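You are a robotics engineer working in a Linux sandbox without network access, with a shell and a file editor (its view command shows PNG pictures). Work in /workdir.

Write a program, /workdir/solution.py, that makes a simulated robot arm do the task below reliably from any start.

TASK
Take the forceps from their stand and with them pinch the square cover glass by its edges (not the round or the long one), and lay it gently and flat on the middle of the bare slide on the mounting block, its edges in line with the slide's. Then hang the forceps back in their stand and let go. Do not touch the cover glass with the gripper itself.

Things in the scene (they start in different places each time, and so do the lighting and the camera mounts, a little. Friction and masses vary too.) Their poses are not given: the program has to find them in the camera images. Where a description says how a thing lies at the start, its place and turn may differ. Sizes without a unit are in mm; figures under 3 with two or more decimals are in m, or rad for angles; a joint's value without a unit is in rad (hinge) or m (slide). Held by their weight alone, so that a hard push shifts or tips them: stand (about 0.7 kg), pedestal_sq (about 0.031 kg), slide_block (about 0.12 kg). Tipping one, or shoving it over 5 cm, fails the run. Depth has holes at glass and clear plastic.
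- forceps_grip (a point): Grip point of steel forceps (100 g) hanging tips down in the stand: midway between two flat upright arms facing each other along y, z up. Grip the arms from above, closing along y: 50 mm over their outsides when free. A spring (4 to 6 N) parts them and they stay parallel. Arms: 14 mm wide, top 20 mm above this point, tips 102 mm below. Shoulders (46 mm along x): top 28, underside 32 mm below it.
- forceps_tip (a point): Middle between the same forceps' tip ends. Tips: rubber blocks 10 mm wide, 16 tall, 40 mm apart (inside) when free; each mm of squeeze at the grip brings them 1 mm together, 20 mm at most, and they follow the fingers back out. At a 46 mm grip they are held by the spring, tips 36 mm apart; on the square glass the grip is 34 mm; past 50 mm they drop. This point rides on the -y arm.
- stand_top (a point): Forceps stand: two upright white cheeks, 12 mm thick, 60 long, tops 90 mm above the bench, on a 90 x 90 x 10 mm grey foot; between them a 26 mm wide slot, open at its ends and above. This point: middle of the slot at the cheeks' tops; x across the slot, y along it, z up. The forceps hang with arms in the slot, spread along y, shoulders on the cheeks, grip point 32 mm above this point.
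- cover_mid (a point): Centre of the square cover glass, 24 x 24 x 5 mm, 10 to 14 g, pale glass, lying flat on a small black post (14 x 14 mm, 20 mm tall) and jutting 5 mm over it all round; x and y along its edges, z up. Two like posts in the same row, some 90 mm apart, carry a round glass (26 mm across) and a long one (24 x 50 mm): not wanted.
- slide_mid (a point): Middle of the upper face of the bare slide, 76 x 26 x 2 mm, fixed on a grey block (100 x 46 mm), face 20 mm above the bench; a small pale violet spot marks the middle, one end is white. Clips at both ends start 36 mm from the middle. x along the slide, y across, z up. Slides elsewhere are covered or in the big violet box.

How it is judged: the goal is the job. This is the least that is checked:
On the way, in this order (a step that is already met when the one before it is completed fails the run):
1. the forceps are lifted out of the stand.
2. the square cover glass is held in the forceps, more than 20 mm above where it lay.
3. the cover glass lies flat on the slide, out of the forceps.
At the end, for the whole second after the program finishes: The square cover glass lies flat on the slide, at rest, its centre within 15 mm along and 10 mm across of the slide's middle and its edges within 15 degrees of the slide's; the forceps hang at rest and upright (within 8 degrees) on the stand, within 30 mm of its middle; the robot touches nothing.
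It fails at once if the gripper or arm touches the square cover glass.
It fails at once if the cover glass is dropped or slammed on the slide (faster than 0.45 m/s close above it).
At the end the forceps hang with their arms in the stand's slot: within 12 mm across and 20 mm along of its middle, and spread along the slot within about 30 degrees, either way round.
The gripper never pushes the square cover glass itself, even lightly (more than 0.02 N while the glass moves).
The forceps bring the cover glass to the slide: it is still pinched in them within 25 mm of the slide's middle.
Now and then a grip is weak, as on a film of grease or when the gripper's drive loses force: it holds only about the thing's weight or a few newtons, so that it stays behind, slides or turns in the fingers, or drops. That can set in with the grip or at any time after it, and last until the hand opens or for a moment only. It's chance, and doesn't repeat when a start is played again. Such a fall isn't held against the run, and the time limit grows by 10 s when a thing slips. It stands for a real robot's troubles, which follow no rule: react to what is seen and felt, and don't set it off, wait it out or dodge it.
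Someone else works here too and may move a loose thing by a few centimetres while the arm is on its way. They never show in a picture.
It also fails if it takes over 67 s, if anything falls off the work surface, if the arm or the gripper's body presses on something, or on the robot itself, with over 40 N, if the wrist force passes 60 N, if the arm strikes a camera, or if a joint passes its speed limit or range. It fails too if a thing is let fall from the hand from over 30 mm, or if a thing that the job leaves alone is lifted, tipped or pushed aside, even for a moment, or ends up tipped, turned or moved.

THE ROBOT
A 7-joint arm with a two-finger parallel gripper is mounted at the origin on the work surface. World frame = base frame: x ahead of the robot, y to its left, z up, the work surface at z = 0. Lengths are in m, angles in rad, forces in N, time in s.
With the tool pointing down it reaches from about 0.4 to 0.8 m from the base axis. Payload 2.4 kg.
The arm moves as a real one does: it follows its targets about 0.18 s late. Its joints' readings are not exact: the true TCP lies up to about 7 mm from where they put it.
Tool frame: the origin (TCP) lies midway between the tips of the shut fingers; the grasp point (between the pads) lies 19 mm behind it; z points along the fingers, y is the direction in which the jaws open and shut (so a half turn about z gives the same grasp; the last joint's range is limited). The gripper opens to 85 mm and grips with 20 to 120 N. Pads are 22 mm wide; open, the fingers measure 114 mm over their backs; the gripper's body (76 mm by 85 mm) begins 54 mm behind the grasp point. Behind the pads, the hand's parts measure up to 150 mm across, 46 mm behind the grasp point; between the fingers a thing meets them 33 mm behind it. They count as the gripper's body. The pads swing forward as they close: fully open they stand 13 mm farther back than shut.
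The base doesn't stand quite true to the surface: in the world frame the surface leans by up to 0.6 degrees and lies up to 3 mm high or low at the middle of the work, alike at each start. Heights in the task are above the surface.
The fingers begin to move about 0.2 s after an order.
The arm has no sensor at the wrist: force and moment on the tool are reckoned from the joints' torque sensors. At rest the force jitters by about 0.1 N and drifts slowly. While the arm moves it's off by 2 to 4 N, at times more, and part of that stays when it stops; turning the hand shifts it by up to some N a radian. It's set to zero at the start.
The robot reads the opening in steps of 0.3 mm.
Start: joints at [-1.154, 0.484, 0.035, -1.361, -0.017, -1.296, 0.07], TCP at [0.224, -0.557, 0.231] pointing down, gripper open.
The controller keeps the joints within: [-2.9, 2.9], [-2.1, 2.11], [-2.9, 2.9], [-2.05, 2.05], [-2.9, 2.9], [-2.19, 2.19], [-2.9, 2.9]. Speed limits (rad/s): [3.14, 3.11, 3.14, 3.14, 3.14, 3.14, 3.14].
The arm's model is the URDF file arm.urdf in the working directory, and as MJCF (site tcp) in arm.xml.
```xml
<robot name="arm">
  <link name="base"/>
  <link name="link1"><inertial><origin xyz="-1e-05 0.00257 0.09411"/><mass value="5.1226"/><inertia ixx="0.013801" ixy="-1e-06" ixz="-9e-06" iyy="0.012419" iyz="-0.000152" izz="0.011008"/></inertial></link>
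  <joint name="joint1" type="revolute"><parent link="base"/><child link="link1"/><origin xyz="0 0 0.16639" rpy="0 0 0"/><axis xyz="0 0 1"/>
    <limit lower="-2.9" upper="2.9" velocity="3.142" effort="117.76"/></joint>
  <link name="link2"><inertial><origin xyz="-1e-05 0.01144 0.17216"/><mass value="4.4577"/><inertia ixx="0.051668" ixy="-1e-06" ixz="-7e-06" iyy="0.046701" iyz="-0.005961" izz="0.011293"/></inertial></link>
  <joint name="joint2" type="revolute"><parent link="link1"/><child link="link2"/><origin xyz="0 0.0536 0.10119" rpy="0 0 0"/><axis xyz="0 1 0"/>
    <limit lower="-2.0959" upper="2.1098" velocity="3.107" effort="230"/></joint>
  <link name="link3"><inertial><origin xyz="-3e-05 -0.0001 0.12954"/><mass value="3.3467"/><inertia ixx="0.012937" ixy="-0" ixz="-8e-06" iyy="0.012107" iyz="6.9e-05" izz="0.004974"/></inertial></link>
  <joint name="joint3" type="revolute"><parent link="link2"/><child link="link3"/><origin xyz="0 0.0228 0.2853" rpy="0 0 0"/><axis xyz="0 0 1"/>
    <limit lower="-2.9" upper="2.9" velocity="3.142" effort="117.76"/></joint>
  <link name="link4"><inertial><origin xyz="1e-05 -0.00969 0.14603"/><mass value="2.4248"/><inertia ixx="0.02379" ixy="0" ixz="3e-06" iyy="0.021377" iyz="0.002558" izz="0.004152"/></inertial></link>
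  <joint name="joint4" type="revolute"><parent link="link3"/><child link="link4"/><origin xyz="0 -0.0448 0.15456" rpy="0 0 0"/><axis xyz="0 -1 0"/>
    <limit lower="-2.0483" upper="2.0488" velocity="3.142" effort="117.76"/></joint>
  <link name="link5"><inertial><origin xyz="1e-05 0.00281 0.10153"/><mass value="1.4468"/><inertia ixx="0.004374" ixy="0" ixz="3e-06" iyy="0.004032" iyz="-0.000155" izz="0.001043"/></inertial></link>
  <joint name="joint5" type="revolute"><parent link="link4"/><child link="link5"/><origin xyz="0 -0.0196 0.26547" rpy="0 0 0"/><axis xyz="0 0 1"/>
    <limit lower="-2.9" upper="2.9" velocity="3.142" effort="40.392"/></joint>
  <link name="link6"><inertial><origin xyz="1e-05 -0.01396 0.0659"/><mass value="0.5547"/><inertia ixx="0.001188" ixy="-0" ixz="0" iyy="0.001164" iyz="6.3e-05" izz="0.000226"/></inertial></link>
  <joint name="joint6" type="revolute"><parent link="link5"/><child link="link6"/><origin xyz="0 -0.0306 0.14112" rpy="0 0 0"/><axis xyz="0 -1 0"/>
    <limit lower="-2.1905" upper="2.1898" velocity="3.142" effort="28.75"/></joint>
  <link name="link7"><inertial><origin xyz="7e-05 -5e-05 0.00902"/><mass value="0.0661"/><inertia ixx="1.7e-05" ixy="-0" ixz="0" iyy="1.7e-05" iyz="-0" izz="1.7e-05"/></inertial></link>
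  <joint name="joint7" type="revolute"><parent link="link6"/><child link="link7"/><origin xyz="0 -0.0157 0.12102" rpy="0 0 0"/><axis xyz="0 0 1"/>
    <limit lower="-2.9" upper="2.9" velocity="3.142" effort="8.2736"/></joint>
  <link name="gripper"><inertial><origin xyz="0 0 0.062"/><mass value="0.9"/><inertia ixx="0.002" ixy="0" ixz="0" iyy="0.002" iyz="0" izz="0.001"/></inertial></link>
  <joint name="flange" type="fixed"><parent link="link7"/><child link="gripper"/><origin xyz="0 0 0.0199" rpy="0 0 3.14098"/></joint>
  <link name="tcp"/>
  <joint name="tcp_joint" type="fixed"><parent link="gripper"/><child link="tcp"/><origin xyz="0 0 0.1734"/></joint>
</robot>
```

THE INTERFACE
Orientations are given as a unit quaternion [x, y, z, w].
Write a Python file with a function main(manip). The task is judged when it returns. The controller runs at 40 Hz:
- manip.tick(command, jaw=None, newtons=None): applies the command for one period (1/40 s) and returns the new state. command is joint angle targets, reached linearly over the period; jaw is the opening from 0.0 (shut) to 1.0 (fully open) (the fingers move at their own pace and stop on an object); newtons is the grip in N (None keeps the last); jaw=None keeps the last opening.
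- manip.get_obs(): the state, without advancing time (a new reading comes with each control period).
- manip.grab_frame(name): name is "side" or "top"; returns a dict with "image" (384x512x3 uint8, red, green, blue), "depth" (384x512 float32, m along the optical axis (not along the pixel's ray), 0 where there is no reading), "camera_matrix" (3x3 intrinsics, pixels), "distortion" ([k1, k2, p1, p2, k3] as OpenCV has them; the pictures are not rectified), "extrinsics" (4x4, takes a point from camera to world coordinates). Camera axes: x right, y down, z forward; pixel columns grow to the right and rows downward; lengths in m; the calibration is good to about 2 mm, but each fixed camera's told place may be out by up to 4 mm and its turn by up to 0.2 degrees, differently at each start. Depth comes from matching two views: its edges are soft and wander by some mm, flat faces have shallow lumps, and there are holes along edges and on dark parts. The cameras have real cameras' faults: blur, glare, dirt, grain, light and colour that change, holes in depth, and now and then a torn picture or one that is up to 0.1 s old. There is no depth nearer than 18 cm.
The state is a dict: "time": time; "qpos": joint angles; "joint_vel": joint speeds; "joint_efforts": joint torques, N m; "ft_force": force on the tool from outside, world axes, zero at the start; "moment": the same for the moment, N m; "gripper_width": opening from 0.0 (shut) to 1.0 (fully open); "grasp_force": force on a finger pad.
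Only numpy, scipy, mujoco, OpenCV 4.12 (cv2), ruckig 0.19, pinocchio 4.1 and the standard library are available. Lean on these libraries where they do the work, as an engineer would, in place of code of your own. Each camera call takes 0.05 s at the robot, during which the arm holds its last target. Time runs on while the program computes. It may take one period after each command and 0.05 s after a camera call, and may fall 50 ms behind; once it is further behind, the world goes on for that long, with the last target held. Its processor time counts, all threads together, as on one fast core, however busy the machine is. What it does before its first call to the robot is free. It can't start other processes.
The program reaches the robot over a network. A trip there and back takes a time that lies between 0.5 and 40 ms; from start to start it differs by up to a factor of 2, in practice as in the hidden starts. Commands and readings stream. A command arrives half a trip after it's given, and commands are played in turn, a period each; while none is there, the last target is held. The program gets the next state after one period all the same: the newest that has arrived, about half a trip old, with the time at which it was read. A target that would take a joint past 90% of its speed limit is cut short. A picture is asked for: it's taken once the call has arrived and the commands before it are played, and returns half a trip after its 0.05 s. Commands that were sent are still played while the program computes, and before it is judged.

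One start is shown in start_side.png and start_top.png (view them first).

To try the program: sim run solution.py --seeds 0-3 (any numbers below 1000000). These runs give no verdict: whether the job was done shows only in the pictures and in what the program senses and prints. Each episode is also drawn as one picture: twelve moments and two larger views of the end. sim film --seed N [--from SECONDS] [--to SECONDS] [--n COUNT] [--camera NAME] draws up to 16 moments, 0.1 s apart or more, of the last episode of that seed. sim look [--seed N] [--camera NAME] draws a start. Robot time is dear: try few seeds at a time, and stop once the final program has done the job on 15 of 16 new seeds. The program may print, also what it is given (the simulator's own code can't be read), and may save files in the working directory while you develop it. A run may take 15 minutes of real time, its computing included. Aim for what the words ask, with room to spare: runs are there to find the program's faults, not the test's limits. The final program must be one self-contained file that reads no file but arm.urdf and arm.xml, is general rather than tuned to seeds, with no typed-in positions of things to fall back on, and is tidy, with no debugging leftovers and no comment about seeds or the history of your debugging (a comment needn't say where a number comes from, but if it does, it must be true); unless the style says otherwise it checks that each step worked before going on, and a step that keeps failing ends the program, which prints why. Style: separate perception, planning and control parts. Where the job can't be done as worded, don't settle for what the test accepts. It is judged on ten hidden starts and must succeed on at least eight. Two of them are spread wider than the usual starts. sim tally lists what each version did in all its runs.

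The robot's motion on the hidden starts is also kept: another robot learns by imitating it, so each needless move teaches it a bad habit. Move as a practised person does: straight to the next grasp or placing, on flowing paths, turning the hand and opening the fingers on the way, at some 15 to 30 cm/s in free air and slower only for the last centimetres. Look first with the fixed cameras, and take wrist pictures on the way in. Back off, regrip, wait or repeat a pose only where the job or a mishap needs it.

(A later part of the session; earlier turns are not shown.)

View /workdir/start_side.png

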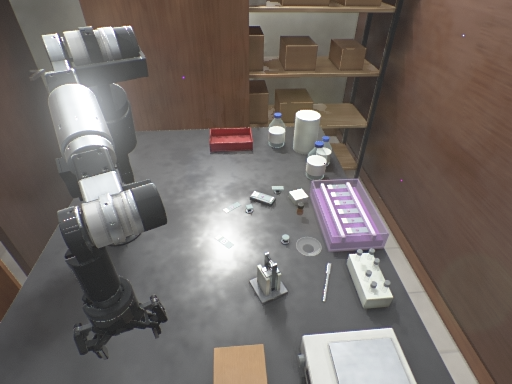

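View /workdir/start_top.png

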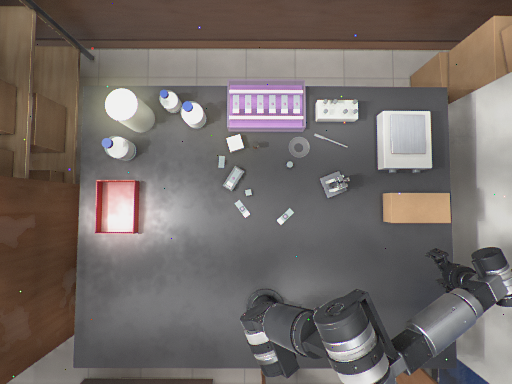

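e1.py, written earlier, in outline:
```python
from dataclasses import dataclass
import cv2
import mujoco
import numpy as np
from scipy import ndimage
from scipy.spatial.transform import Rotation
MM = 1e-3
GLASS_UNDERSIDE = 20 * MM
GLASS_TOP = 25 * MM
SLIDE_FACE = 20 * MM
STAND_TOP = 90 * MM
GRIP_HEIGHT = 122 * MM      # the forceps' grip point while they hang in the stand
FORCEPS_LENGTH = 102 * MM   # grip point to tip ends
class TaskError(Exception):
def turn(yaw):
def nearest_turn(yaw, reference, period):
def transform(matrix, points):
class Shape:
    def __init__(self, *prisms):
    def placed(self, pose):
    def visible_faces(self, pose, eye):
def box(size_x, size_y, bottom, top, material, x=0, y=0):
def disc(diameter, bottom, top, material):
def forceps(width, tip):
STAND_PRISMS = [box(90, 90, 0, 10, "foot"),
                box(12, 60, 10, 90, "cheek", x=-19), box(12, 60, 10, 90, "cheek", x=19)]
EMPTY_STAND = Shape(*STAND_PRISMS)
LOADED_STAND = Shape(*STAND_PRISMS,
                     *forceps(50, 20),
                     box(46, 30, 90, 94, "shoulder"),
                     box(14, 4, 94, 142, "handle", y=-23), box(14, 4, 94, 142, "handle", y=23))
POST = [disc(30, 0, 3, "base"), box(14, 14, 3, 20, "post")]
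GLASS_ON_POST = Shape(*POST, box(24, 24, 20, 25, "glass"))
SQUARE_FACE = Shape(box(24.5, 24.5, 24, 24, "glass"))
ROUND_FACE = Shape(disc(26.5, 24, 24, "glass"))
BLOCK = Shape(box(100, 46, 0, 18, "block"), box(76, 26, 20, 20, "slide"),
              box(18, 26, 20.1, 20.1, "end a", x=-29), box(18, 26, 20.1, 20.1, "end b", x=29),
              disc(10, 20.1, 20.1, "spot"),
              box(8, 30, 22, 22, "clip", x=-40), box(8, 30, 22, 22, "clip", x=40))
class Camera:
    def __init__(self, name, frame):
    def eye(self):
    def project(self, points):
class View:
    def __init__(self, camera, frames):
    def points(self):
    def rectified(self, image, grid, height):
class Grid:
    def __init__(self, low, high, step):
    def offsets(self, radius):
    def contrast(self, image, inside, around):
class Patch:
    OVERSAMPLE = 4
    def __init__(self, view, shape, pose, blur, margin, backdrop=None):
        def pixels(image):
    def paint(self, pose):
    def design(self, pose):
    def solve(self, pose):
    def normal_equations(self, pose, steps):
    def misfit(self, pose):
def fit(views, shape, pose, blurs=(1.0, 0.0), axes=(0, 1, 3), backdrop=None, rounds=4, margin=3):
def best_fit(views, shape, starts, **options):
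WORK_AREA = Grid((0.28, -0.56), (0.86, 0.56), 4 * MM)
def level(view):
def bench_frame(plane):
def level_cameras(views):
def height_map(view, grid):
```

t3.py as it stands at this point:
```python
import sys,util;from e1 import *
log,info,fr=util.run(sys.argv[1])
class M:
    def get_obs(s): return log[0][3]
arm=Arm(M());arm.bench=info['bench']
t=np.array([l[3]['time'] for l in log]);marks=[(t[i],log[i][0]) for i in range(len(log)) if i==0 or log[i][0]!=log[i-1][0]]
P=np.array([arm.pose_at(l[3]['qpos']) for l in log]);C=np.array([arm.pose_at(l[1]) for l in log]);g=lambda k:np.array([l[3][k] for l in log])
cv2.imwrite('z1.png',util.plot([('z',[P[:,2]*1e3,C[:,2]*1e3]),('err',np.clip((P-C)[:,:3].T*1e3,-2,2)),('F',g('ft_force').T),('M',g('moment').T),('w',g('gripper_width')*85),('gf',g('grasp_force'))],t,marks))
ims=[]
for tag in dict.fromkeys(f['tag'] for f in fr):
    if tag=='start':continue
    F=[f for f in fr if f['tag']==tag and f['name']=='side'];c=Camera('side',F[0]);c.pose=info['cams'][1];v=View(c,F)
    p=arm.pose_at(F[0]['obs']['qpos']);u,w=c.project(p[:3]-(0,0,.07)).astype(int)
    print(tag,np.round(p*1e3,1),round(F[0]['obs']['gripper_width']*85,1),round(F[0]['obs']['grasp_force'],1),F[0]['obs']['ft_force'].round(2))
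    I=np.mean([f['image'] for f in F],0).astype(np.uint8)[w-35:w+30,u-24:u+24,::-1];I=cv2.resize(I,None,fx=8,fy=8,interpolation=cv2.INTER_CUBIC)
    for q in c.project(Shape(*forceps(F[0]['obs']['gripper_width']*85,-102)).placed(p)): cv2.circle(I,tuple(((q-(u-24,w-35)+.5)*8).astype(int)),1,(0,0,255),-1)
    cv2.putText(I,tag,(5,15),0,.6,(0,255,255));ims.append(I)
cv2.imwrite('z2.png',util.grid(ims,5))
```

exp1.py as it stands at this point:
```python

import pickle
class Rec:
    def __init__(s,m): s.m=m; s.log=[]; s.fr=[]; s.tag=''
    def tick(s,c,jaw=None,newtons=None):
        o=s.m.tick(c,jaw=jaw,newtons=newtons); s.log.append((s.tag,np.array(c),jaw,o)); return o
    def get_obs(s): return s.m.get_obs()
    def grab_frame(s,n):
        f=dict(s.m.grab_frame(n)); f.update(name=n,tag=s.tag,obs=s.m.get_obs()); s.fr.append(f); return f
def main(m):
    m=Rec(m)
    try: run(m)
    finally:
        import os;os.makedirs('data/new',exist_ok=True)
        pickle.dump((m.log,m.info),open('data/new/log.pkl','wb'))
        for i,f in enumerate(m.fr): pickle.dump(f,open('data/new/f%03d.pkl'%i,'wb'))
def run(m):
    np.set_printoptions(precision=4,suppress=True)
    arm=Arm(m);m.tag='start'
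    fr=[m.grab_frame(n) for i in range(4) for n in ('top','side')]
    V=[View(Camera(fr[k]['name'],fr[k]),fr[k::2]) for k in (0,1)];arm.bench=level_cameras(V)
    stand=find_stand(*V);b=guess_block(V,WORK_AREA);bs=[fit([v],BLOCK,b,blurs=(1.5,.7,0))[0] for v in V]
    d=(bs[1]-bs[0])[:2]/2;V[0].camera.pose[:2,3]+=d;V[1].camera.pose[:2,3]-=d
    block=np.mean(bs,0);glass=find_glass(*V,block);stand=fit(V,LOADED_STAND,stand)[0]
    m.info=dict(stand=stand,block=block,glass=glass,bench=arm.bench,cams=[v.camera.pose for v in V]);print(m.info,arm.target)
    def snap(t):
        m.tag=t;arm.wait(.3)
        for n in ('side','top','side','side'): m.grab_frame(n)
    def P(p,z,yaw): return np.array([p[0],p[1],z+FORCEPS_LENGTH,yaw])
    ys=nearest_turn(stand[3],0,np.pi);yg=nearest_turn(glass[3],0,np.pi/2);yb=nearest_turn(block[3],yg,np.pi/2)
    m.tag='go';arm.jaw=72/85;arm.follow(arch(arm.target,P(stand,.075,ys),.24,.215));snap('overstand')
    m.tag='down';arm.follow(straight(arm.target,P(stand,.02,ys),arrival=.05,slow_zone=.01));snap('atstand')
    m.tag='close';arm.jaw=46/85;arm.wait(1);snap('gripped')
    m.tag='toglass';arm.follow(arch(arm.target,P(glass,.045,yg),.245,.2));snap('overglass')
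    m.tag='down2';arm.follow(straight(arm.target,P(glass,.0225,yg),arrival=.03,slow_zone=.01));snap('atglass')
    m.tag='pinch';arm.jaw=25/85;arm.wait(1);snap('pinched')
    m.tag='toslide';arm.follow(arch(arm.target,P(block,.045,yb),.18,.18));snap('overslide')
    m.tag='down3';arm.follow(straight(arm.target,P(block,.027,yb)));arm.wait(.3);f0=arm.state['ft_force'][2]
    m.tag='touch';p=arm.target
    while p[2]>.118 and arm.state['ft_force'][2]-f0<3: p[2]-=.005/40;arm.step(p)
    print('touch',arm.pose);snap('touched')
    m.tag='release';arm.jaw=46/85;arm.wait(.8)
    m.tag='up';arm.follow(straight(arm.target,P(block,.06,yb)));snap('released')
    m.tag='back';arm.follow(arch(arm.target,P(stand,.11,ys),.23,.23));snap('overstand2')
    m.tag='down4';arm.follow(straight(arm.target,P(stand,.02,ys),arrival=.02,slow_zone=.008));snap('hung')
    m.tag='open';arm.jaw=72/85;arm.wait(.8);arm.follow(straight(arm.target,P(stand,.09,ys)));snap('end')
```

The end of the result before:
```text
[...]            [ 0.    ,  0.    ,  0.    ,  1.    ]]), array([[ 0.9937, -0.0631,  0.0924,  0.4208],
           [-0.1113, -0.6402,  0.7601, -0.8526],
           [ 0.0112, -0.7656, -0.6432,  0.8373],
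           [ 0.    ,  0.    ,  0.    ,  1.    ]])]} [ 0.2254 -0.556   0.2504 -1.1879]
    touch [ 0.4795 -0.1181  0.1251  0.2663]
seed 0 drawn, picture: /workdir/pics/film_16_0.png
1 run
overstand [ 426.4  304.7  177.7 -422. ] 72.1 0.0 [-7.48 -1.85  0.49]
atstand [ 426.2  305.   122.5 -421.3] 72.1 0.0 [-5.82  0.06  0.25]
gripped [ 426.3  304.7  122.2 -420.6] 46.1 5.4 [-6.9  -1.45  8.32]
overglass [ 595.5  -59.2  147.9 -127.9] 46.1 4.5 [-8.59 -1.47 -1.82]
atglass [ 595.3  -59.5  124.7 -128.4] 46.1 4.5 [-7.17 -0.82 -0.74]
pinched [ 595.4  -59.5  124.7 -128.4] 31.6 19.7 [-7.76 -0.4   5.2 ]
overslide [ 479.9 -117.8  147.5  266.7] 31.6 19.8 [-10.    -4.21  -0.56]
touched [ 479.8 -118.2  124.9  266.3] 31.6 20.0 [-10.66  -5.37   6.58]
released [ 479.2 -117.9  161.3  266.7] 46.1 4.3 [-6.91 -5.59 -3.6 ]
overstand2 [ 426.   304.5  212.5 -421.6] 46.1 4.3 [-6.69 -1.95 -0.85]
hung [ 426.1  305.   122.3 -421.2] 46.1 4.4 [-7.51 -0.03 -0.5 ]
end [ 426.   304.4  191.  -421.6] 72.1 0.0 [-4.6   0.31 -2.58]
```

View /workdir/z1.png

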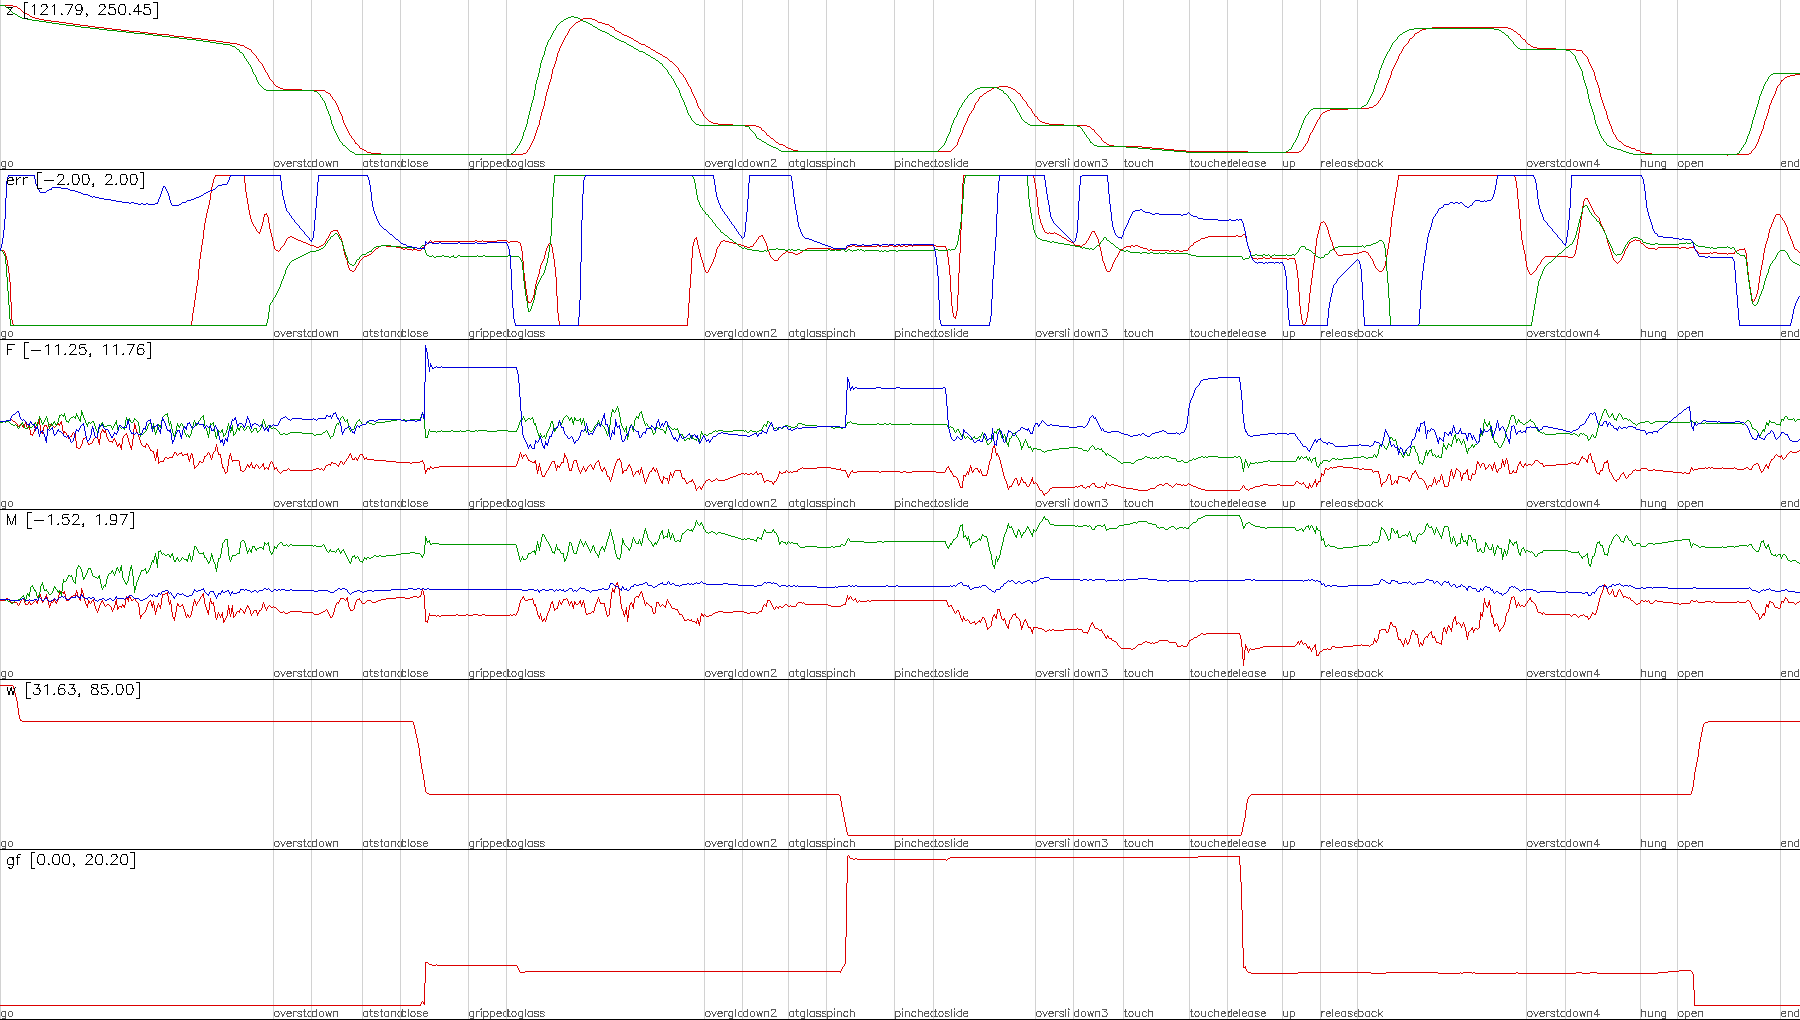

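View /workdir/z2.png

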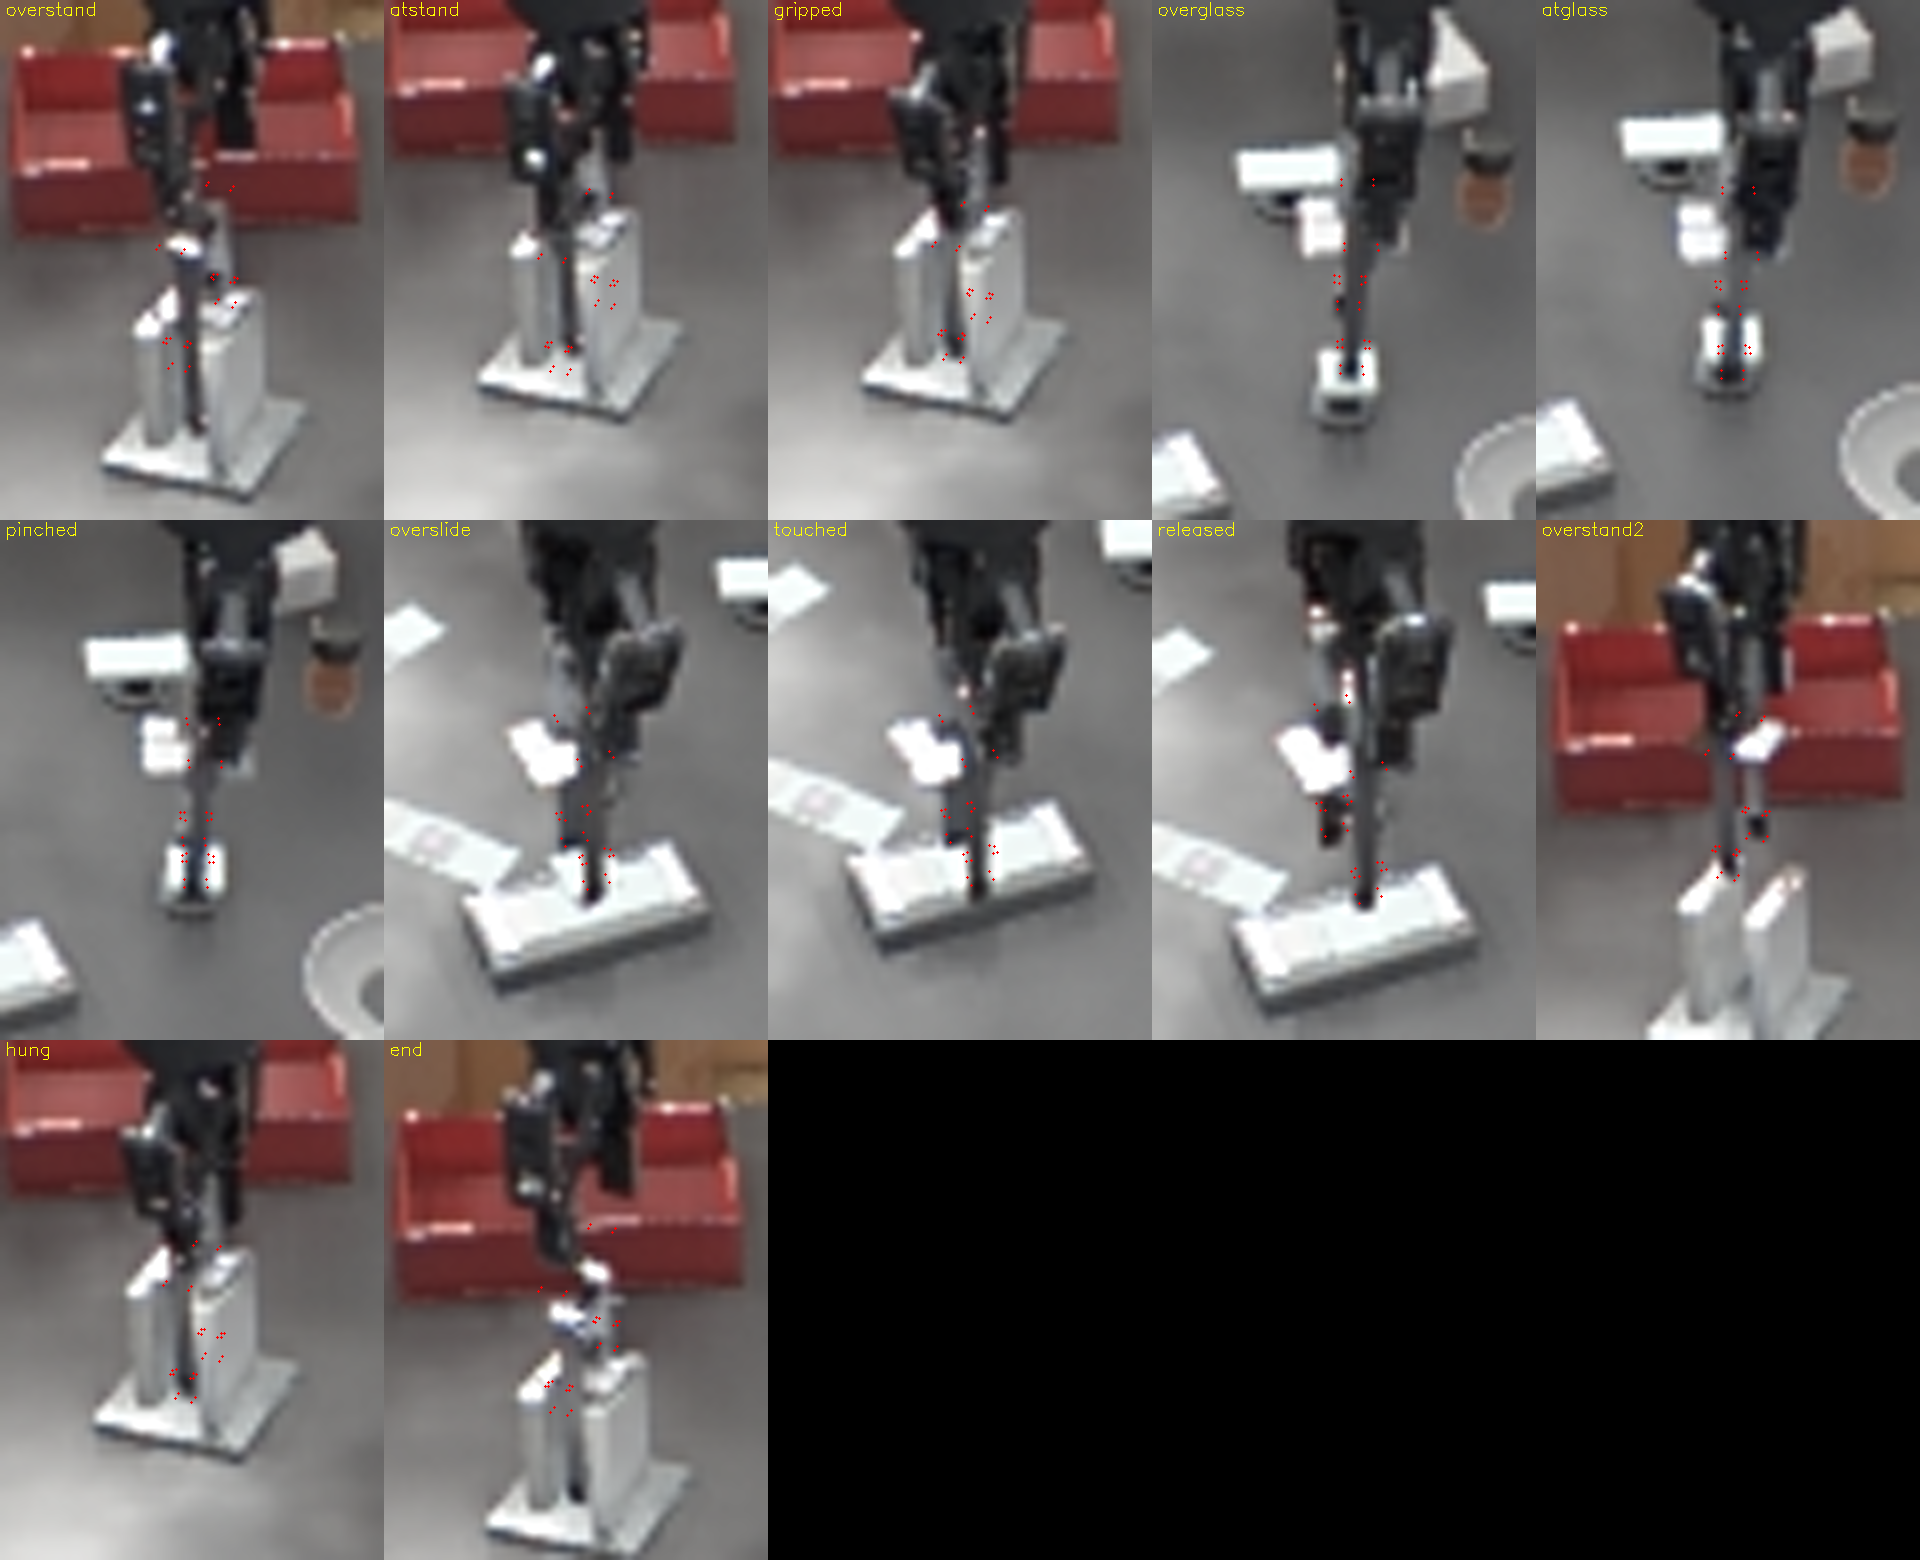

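```bash
cd /workdir; cat > t4.py <<'E'
import sys,util;from e1 import *
log,info,fr=util.run(sys.argv[1])
class M:
    def get_obs(s): return log[0][3]
arm=Arm(M());arm.bench=info['bench']
ims=[];sc=[]
for tag in ['start','overstand','overglass','overslide','overstand2']:
    F=[f for f in fr if f['tag']==tag and f['name']=='side'];c=Camera('side',F[0]);c.pose=info['cams'][1];v=View(c,F)
    p=arm.pose_at(F[0]['obs']['qpos']);u,w=c.project(p[:3]).astype(int);w=min(w,344)
    sl=np.s_[w-90:w+40,u-40:u+40]
    I=F[0]['image'][sl][...,::-1];P=v.points();Q=P-p[:3];r=np.hypot(Q[...,0],Q[...,1])
    D=cv2.applyColorMap(np.clip(np.nan_to_num(r)/.08*255,0,255).astype(np.uint8),cv2.COLORMAP_TURBO);D[np.isnan(r)]=0
    ims+=[cv2.resize(x,None,fx=4,fy=4,interpolation=cv2.INTER_NEAREST) for x in (cv2.convertScaleAbs(I,alpha=1.8),D[sl])]
    im=np.full((520,640,3),255,np.uint8);m=(r<.08)&(Q[...,2]>-.11)&(Q[...,2]<.25)
    for q in Q[m]:
        cv2.circle(im,(int(r_:=np.hypot(q[0],q[1])*2500),int(350-q[2]*1400)),0,(0,0,0))
        if .075<q[2]<.16: cv2.circle(im,(int(430+q[0]*4000),int(260-q[1]*4000)),1,(0,0,255) if q[2]>.12 else (255,0,0))
    cv2.circle(im,(430,260),150,(0,200,0))
    for z in range(-100,251,50): cv2.putText(im,str(z),(200,int(350-z*1.4)),0,.4,0)
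    sc.append(im)
cv2.imwrite('z1.png',util.grid(ims,6));cv2.imwrite('z2.png',util.grid(sc,3))
E
python3 t4.py r0
```

View /workdir/z1.png

View /workdir/z2.png

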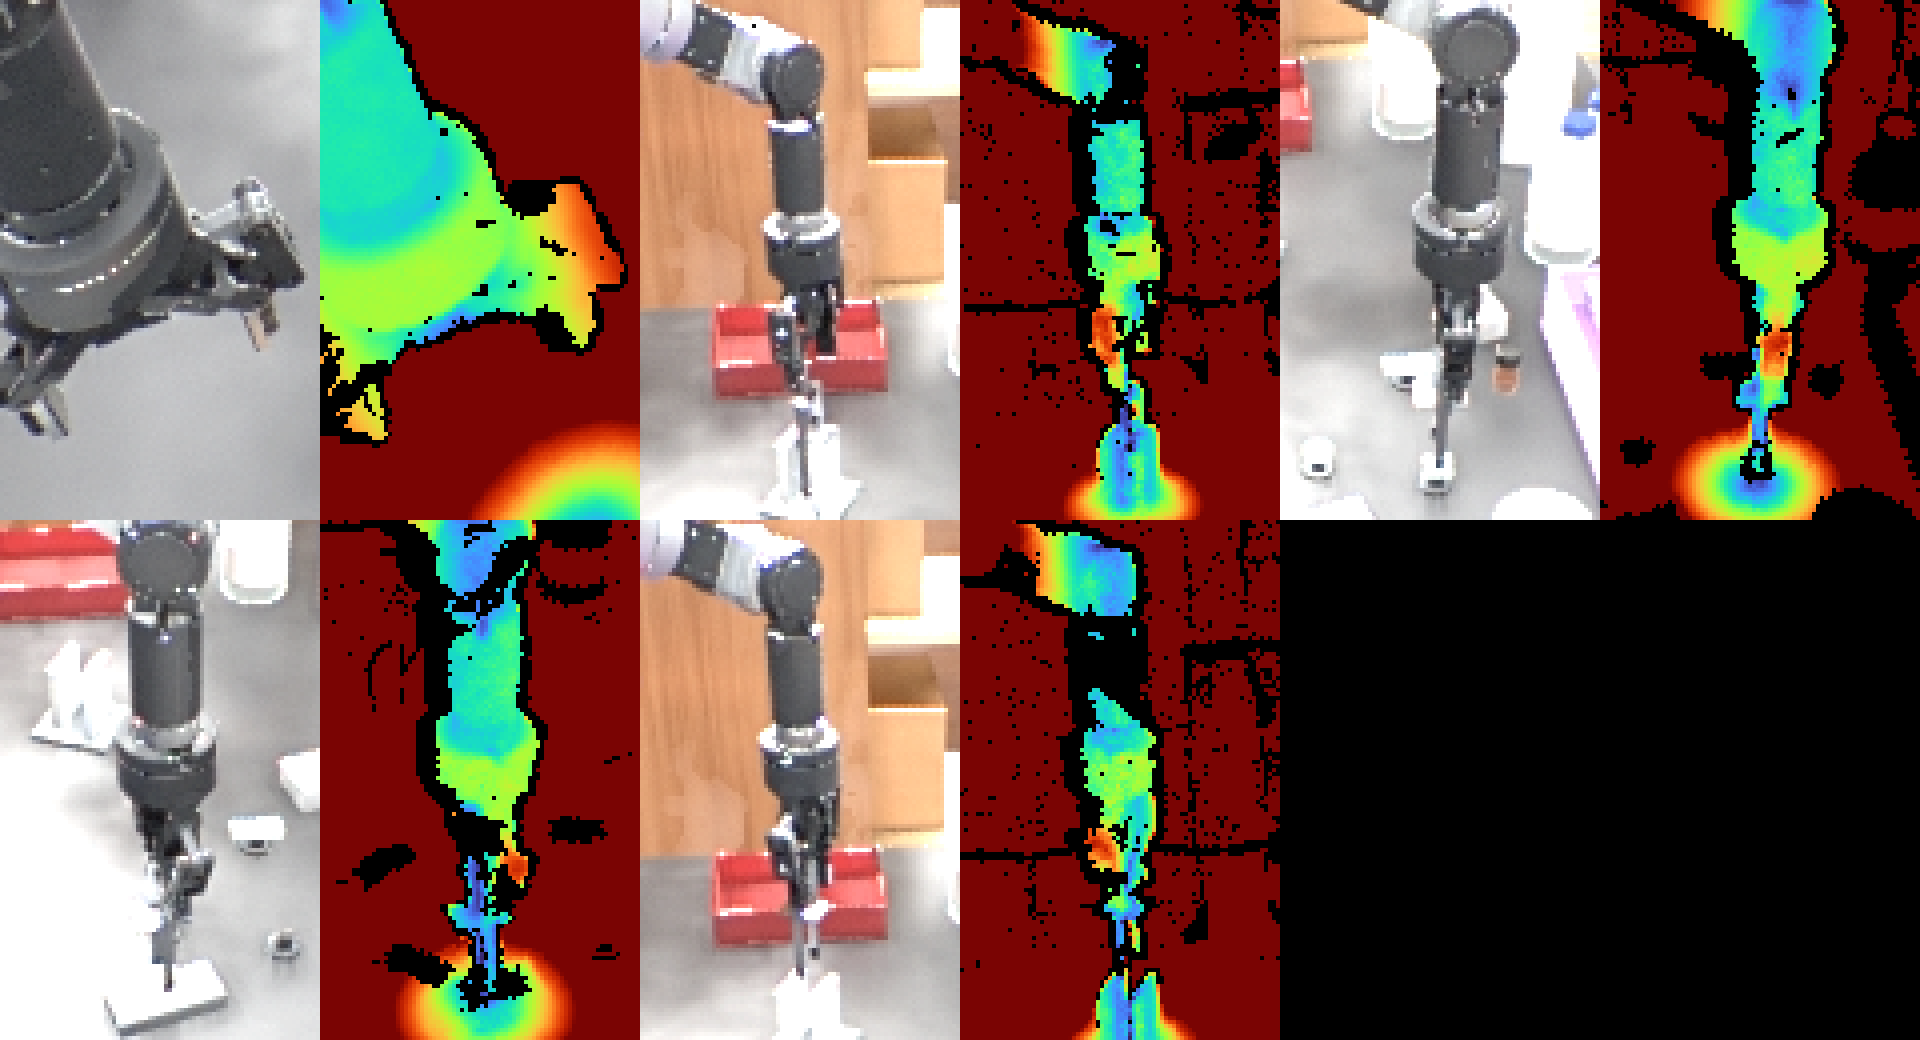

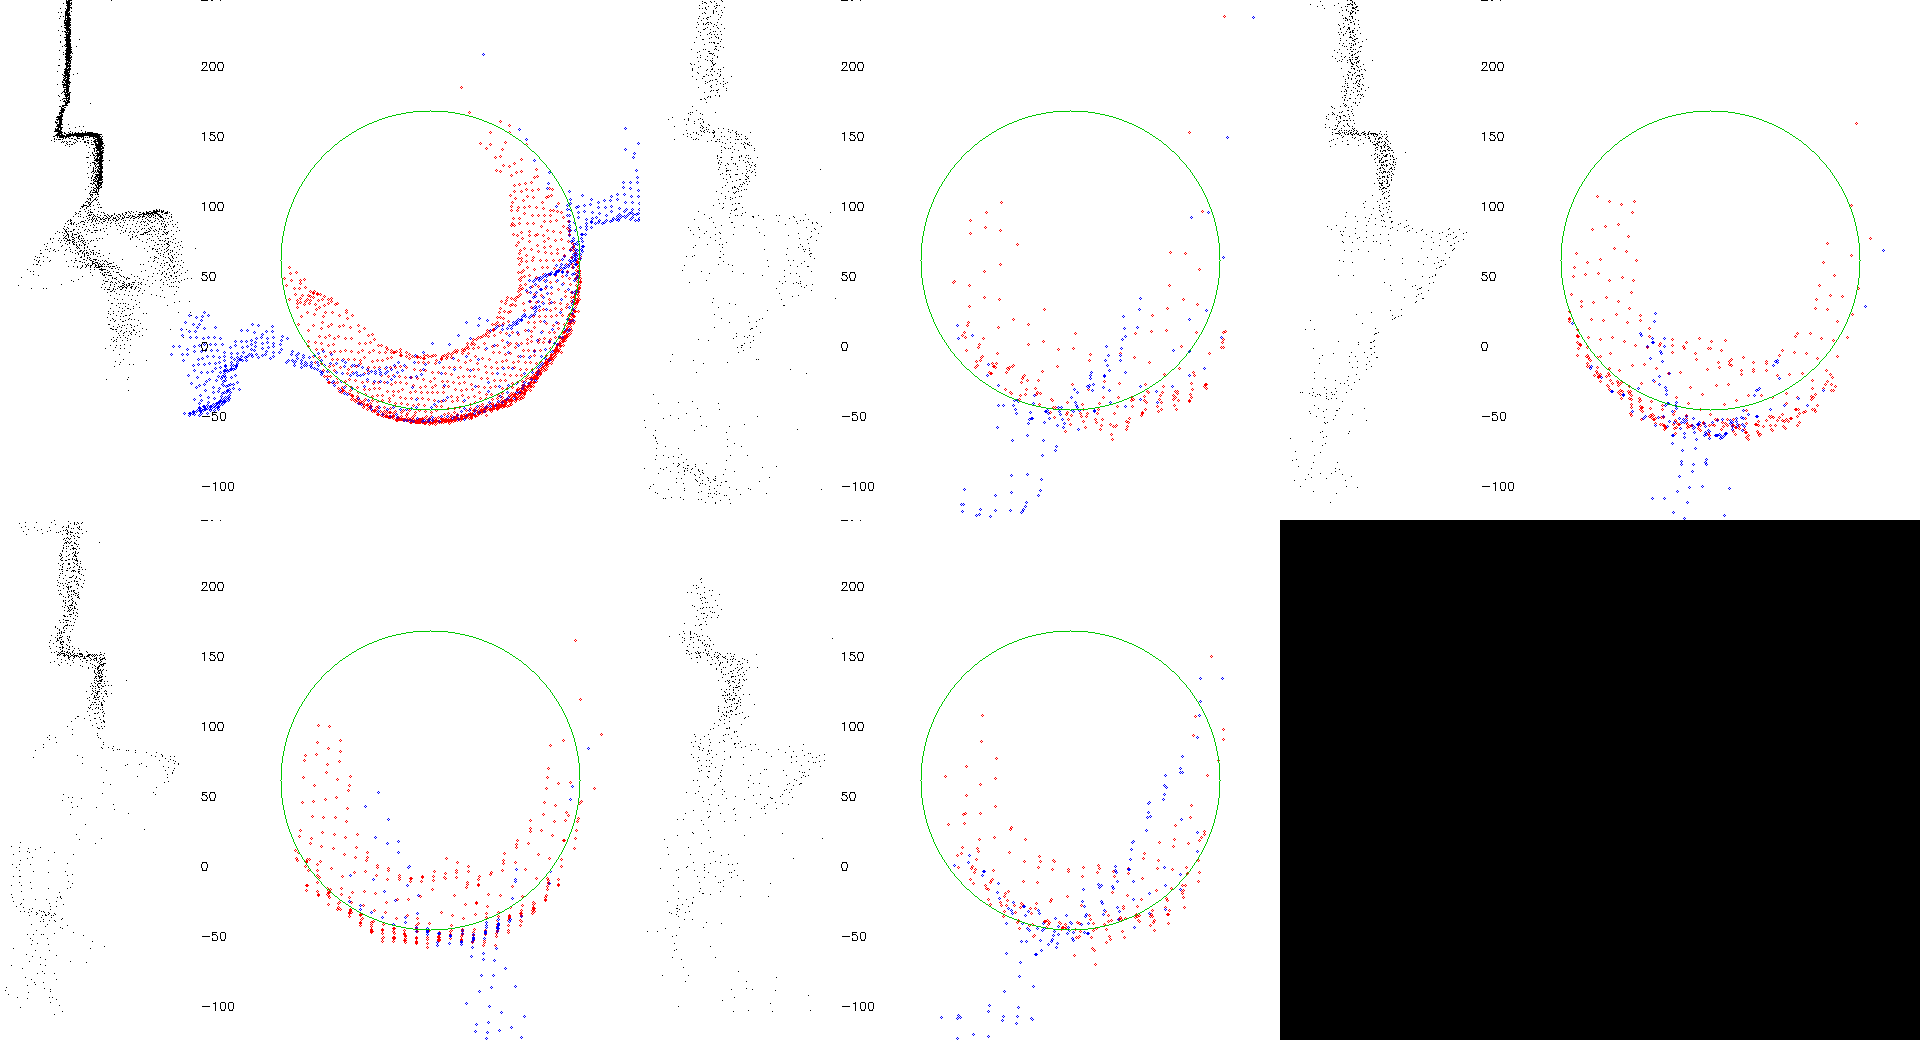

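```bash
cd /workdir; python3 - <<'E'
s=open('exp1.py').read()
s=s.replace("P(glass,.045,yg)","P(glass,.062,yg)").replace("print(m.info,arm.target)","").replace("P(block,.045,yb),.18,.18","P(block,.06,yb),.2,.2").replace(";snap('gripped')","").replace(";snap('pinched')","").replace(";snap('hung')",";arm.wait(.2)").replace(";snap('touched')","").replace(";snap('atstand')",";arm.wait(.2)")
open('exp1.py','w').write(s)
E
cat percep.py motion.py exp1.py > e1.py; for s in 1 6 11 13 26; do sim run e1.py --seeds $s | head -4; mv data/new data/r$s; python3 t3.py r$s; cp z1.png p$s.png; cp z2.png q$s.png; done
python3 -c "
import cv2,util
cv2.imwrite('z2.png',util.grid([cv2.resize(cv2.imread('q%d.png'%s),None,fx=.5,fy=.5,interpolation=cv2.INTER_AREA) for s in (1,6,11,13,26)],2))"
```

View /workdir/z2.png

```text
seed 1: ran (26.27 s, 0.38 s of it while the program computed)
  peaks (forces smoothed over 0.04 s; joint_speed as a share of its limit): {'wrist_N': 8.64, 'joint_speed': 0.3}
  printed:
    touch [ 0.4374  0.3698  0.1243 -0.1388]
overstand [ 493.8 -194.8  177.7  398.6] 72.1 0.0 [1.06 9.35 0.9 ]
overglass [628.3 130.3 164.9  -8.2] 46.1 4.4 [1.14 6.38 0.66]
atglass [628.1 130.9 124.8  -7.2] 46.1 4.5 [1.14 6.42 0.83]
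overslide [ 437.8  369.4  162.6 -139.9] 31.3 19.9 [ 3.16  6.57 -1.43]
released [ 437.3  369.4  161.3 -139.1] 46.1 4.3 [ 2.61  7.32 -1.95]
overstand2 [ 493.8 -193.5  212.6  400.3] 46.1 4.3 [ 2.35  7.88 -0.67]
end [ 493.6 -194.1  191.   400.1] 72.1 0.0 [ 1.98  9.04 -1.5 ]
seed 6: ran (27.86 s, 0.62 s of it while the program computed)
  peaks (forces smoothed over 0.04 s; joint_speed as a share of its limit): {'wrist_N': 8.97, 'joint_speed': 0.21}
  printed:
    touch [ 0.547  -0.2553  0.1234 -0.2098]
overstand [ 451.2  299.8  177.7 -118.8] 72.1 0.0 [-7.04 -1.11  1.08]
overglass [ 416.5  144.9  164.5 -106. ] 46.1 4.4 [-4.32 -1.96  0.4 ]
atglass [ 416.5  144.4  124.8 -106.3] 46.1 4.4 [-7.8  -1.22  0.94]
overslide [ 547.2 -254.8  162.9 -209.1] 31.3 19.9 [-4.   -0.31  0.78]
released [ 546.7 -255.2  161.3 -209.8] 46.1 4.3 [-2.93  0.46 -0.72]
overstand2 [ 451.   299.2  212.4 -119.4] 46.1 4.3 [-6.36 -0.09 -1.04]
end [ 450.9  299.3  191.  -119.1] 72.1 0.0 [-5.71 -1.01 -1.48]
seed 11: ran (27.63 s, 0.92 s of it while the program computed)
  peaks (forces smoothed over 0.04 s; joint_speed as a share of its limit): {'wrist_N': 9.31, 'joint_speed': 0.39}
  printed:
    touch [ 0.4275 -0.2513  0.1247 -0.4432]
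overstand [ 460.6  291.7  177.8 -399.8] 72.1 0.0 [ 1.05 -1.14  1.79]
overglass [480.3 -18.3 164.6 172.9] 46.1 4.5 [1.45 1.85 3.22]
atglass [480.2 -18.9 124.8 172.2] 46.1 4.4 [ 3.51 -0.76  0.47]
overslide [ 427.9 -250.8  162.6 -442.2] 29.0 23.5 [1.5  0.41 2.15]
released [ 427.4 -250.9  161.4 -442.5] 46.1 4.3 [ 1.45  1.2  -0.31]
overstand2 [ 460.3  291.2  212.6 -400.3] 46.1 4.3 [ 2.81 -0.78  0.33]
end [ 460.2  291.5  191.  -399.5] 72.1 0.0 [ 1.9  -1.08  2.56]
seed 13: ran (25.21 s, 0.5 s of it while the program computed)
  peaks (forces smoothed over 0.04 s; joint_speed as a share of its limit): {'wrist_N': 11.41, 'joint_speed': 0.4}; upsets: ['slide_block was moved 32 mm at 7.8 s']
  printed:
    touch [ 0.5154  0.2299  0.1225 -0.6066]
overstand [ 569.8  -98.8  177.7 -222.4] 72.1 0.0 [ 3.11 -1.66  1.48]
overglass [ 529.6  117.8  164.6 -209.2] 46.1 4.5 [ 4.83 -1.55  0.81]
atglass [ 529.5  118.3  124.8 -208.2] 46.1 4.5 [ 4.1  -2.01  1.51]
overslide [ 515.5  229.8  162.7 -607.1] 31.3 19.9 [ 0.7  -1.22  3.58]
released [ 515.1  229.7  161.3 -606.9] 46.1 4.3 [ 1.75  1.4  -0.79]
overstand2 [ 570.   -97.6  212.8 -221.1] 46.1 4.3 [ 2.43 -1.64  1.26]
end [ 569.5  -98.4  191.  -221.6] 72.1 0.0 [ 3.06 -1.2  -0.07]
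seed 26: ran (26.4 s, 0.51 s of it while the program computed)
  peaks (forces smoothed over 0.04 s; joint_speed as a share of its limit): {'wrist_N': 10.12, 'joint_speed': 0.24}
  printed:
    touch [ 0.5627 -0.125   0.1252 -0.4018]
overstand [445.6 280.6 177.7 183. ] 72.1 0.0 [ 0.64  2.22 -0.5 ]
overglass [584.3 101.6 164.8 370.6] 46.1 4.5 [ 1.39  2.38 -1.08]
atglass [584.2 101.1 124.8 370. ] 46.1 4.5 [ 0.55  3.38 -0.74]
overslide [ 562.9 -124.2  162.6 -401.4] 32.0 19.7 [-0.36  0.74 -2.83]
released [ 562.4 -124.9  161.4 -401.7] 46.1 4.4 [ 0.2   2.42 -4.48]
overstand2 [445.7 280.3 212.6 182.4] 46.1 4.4 [-0.5   1.72 -1.06]
end [445.1 280.6 191.1 183.8] 72.1 0.0 [ 0.44 -0.3  -1.57]
```

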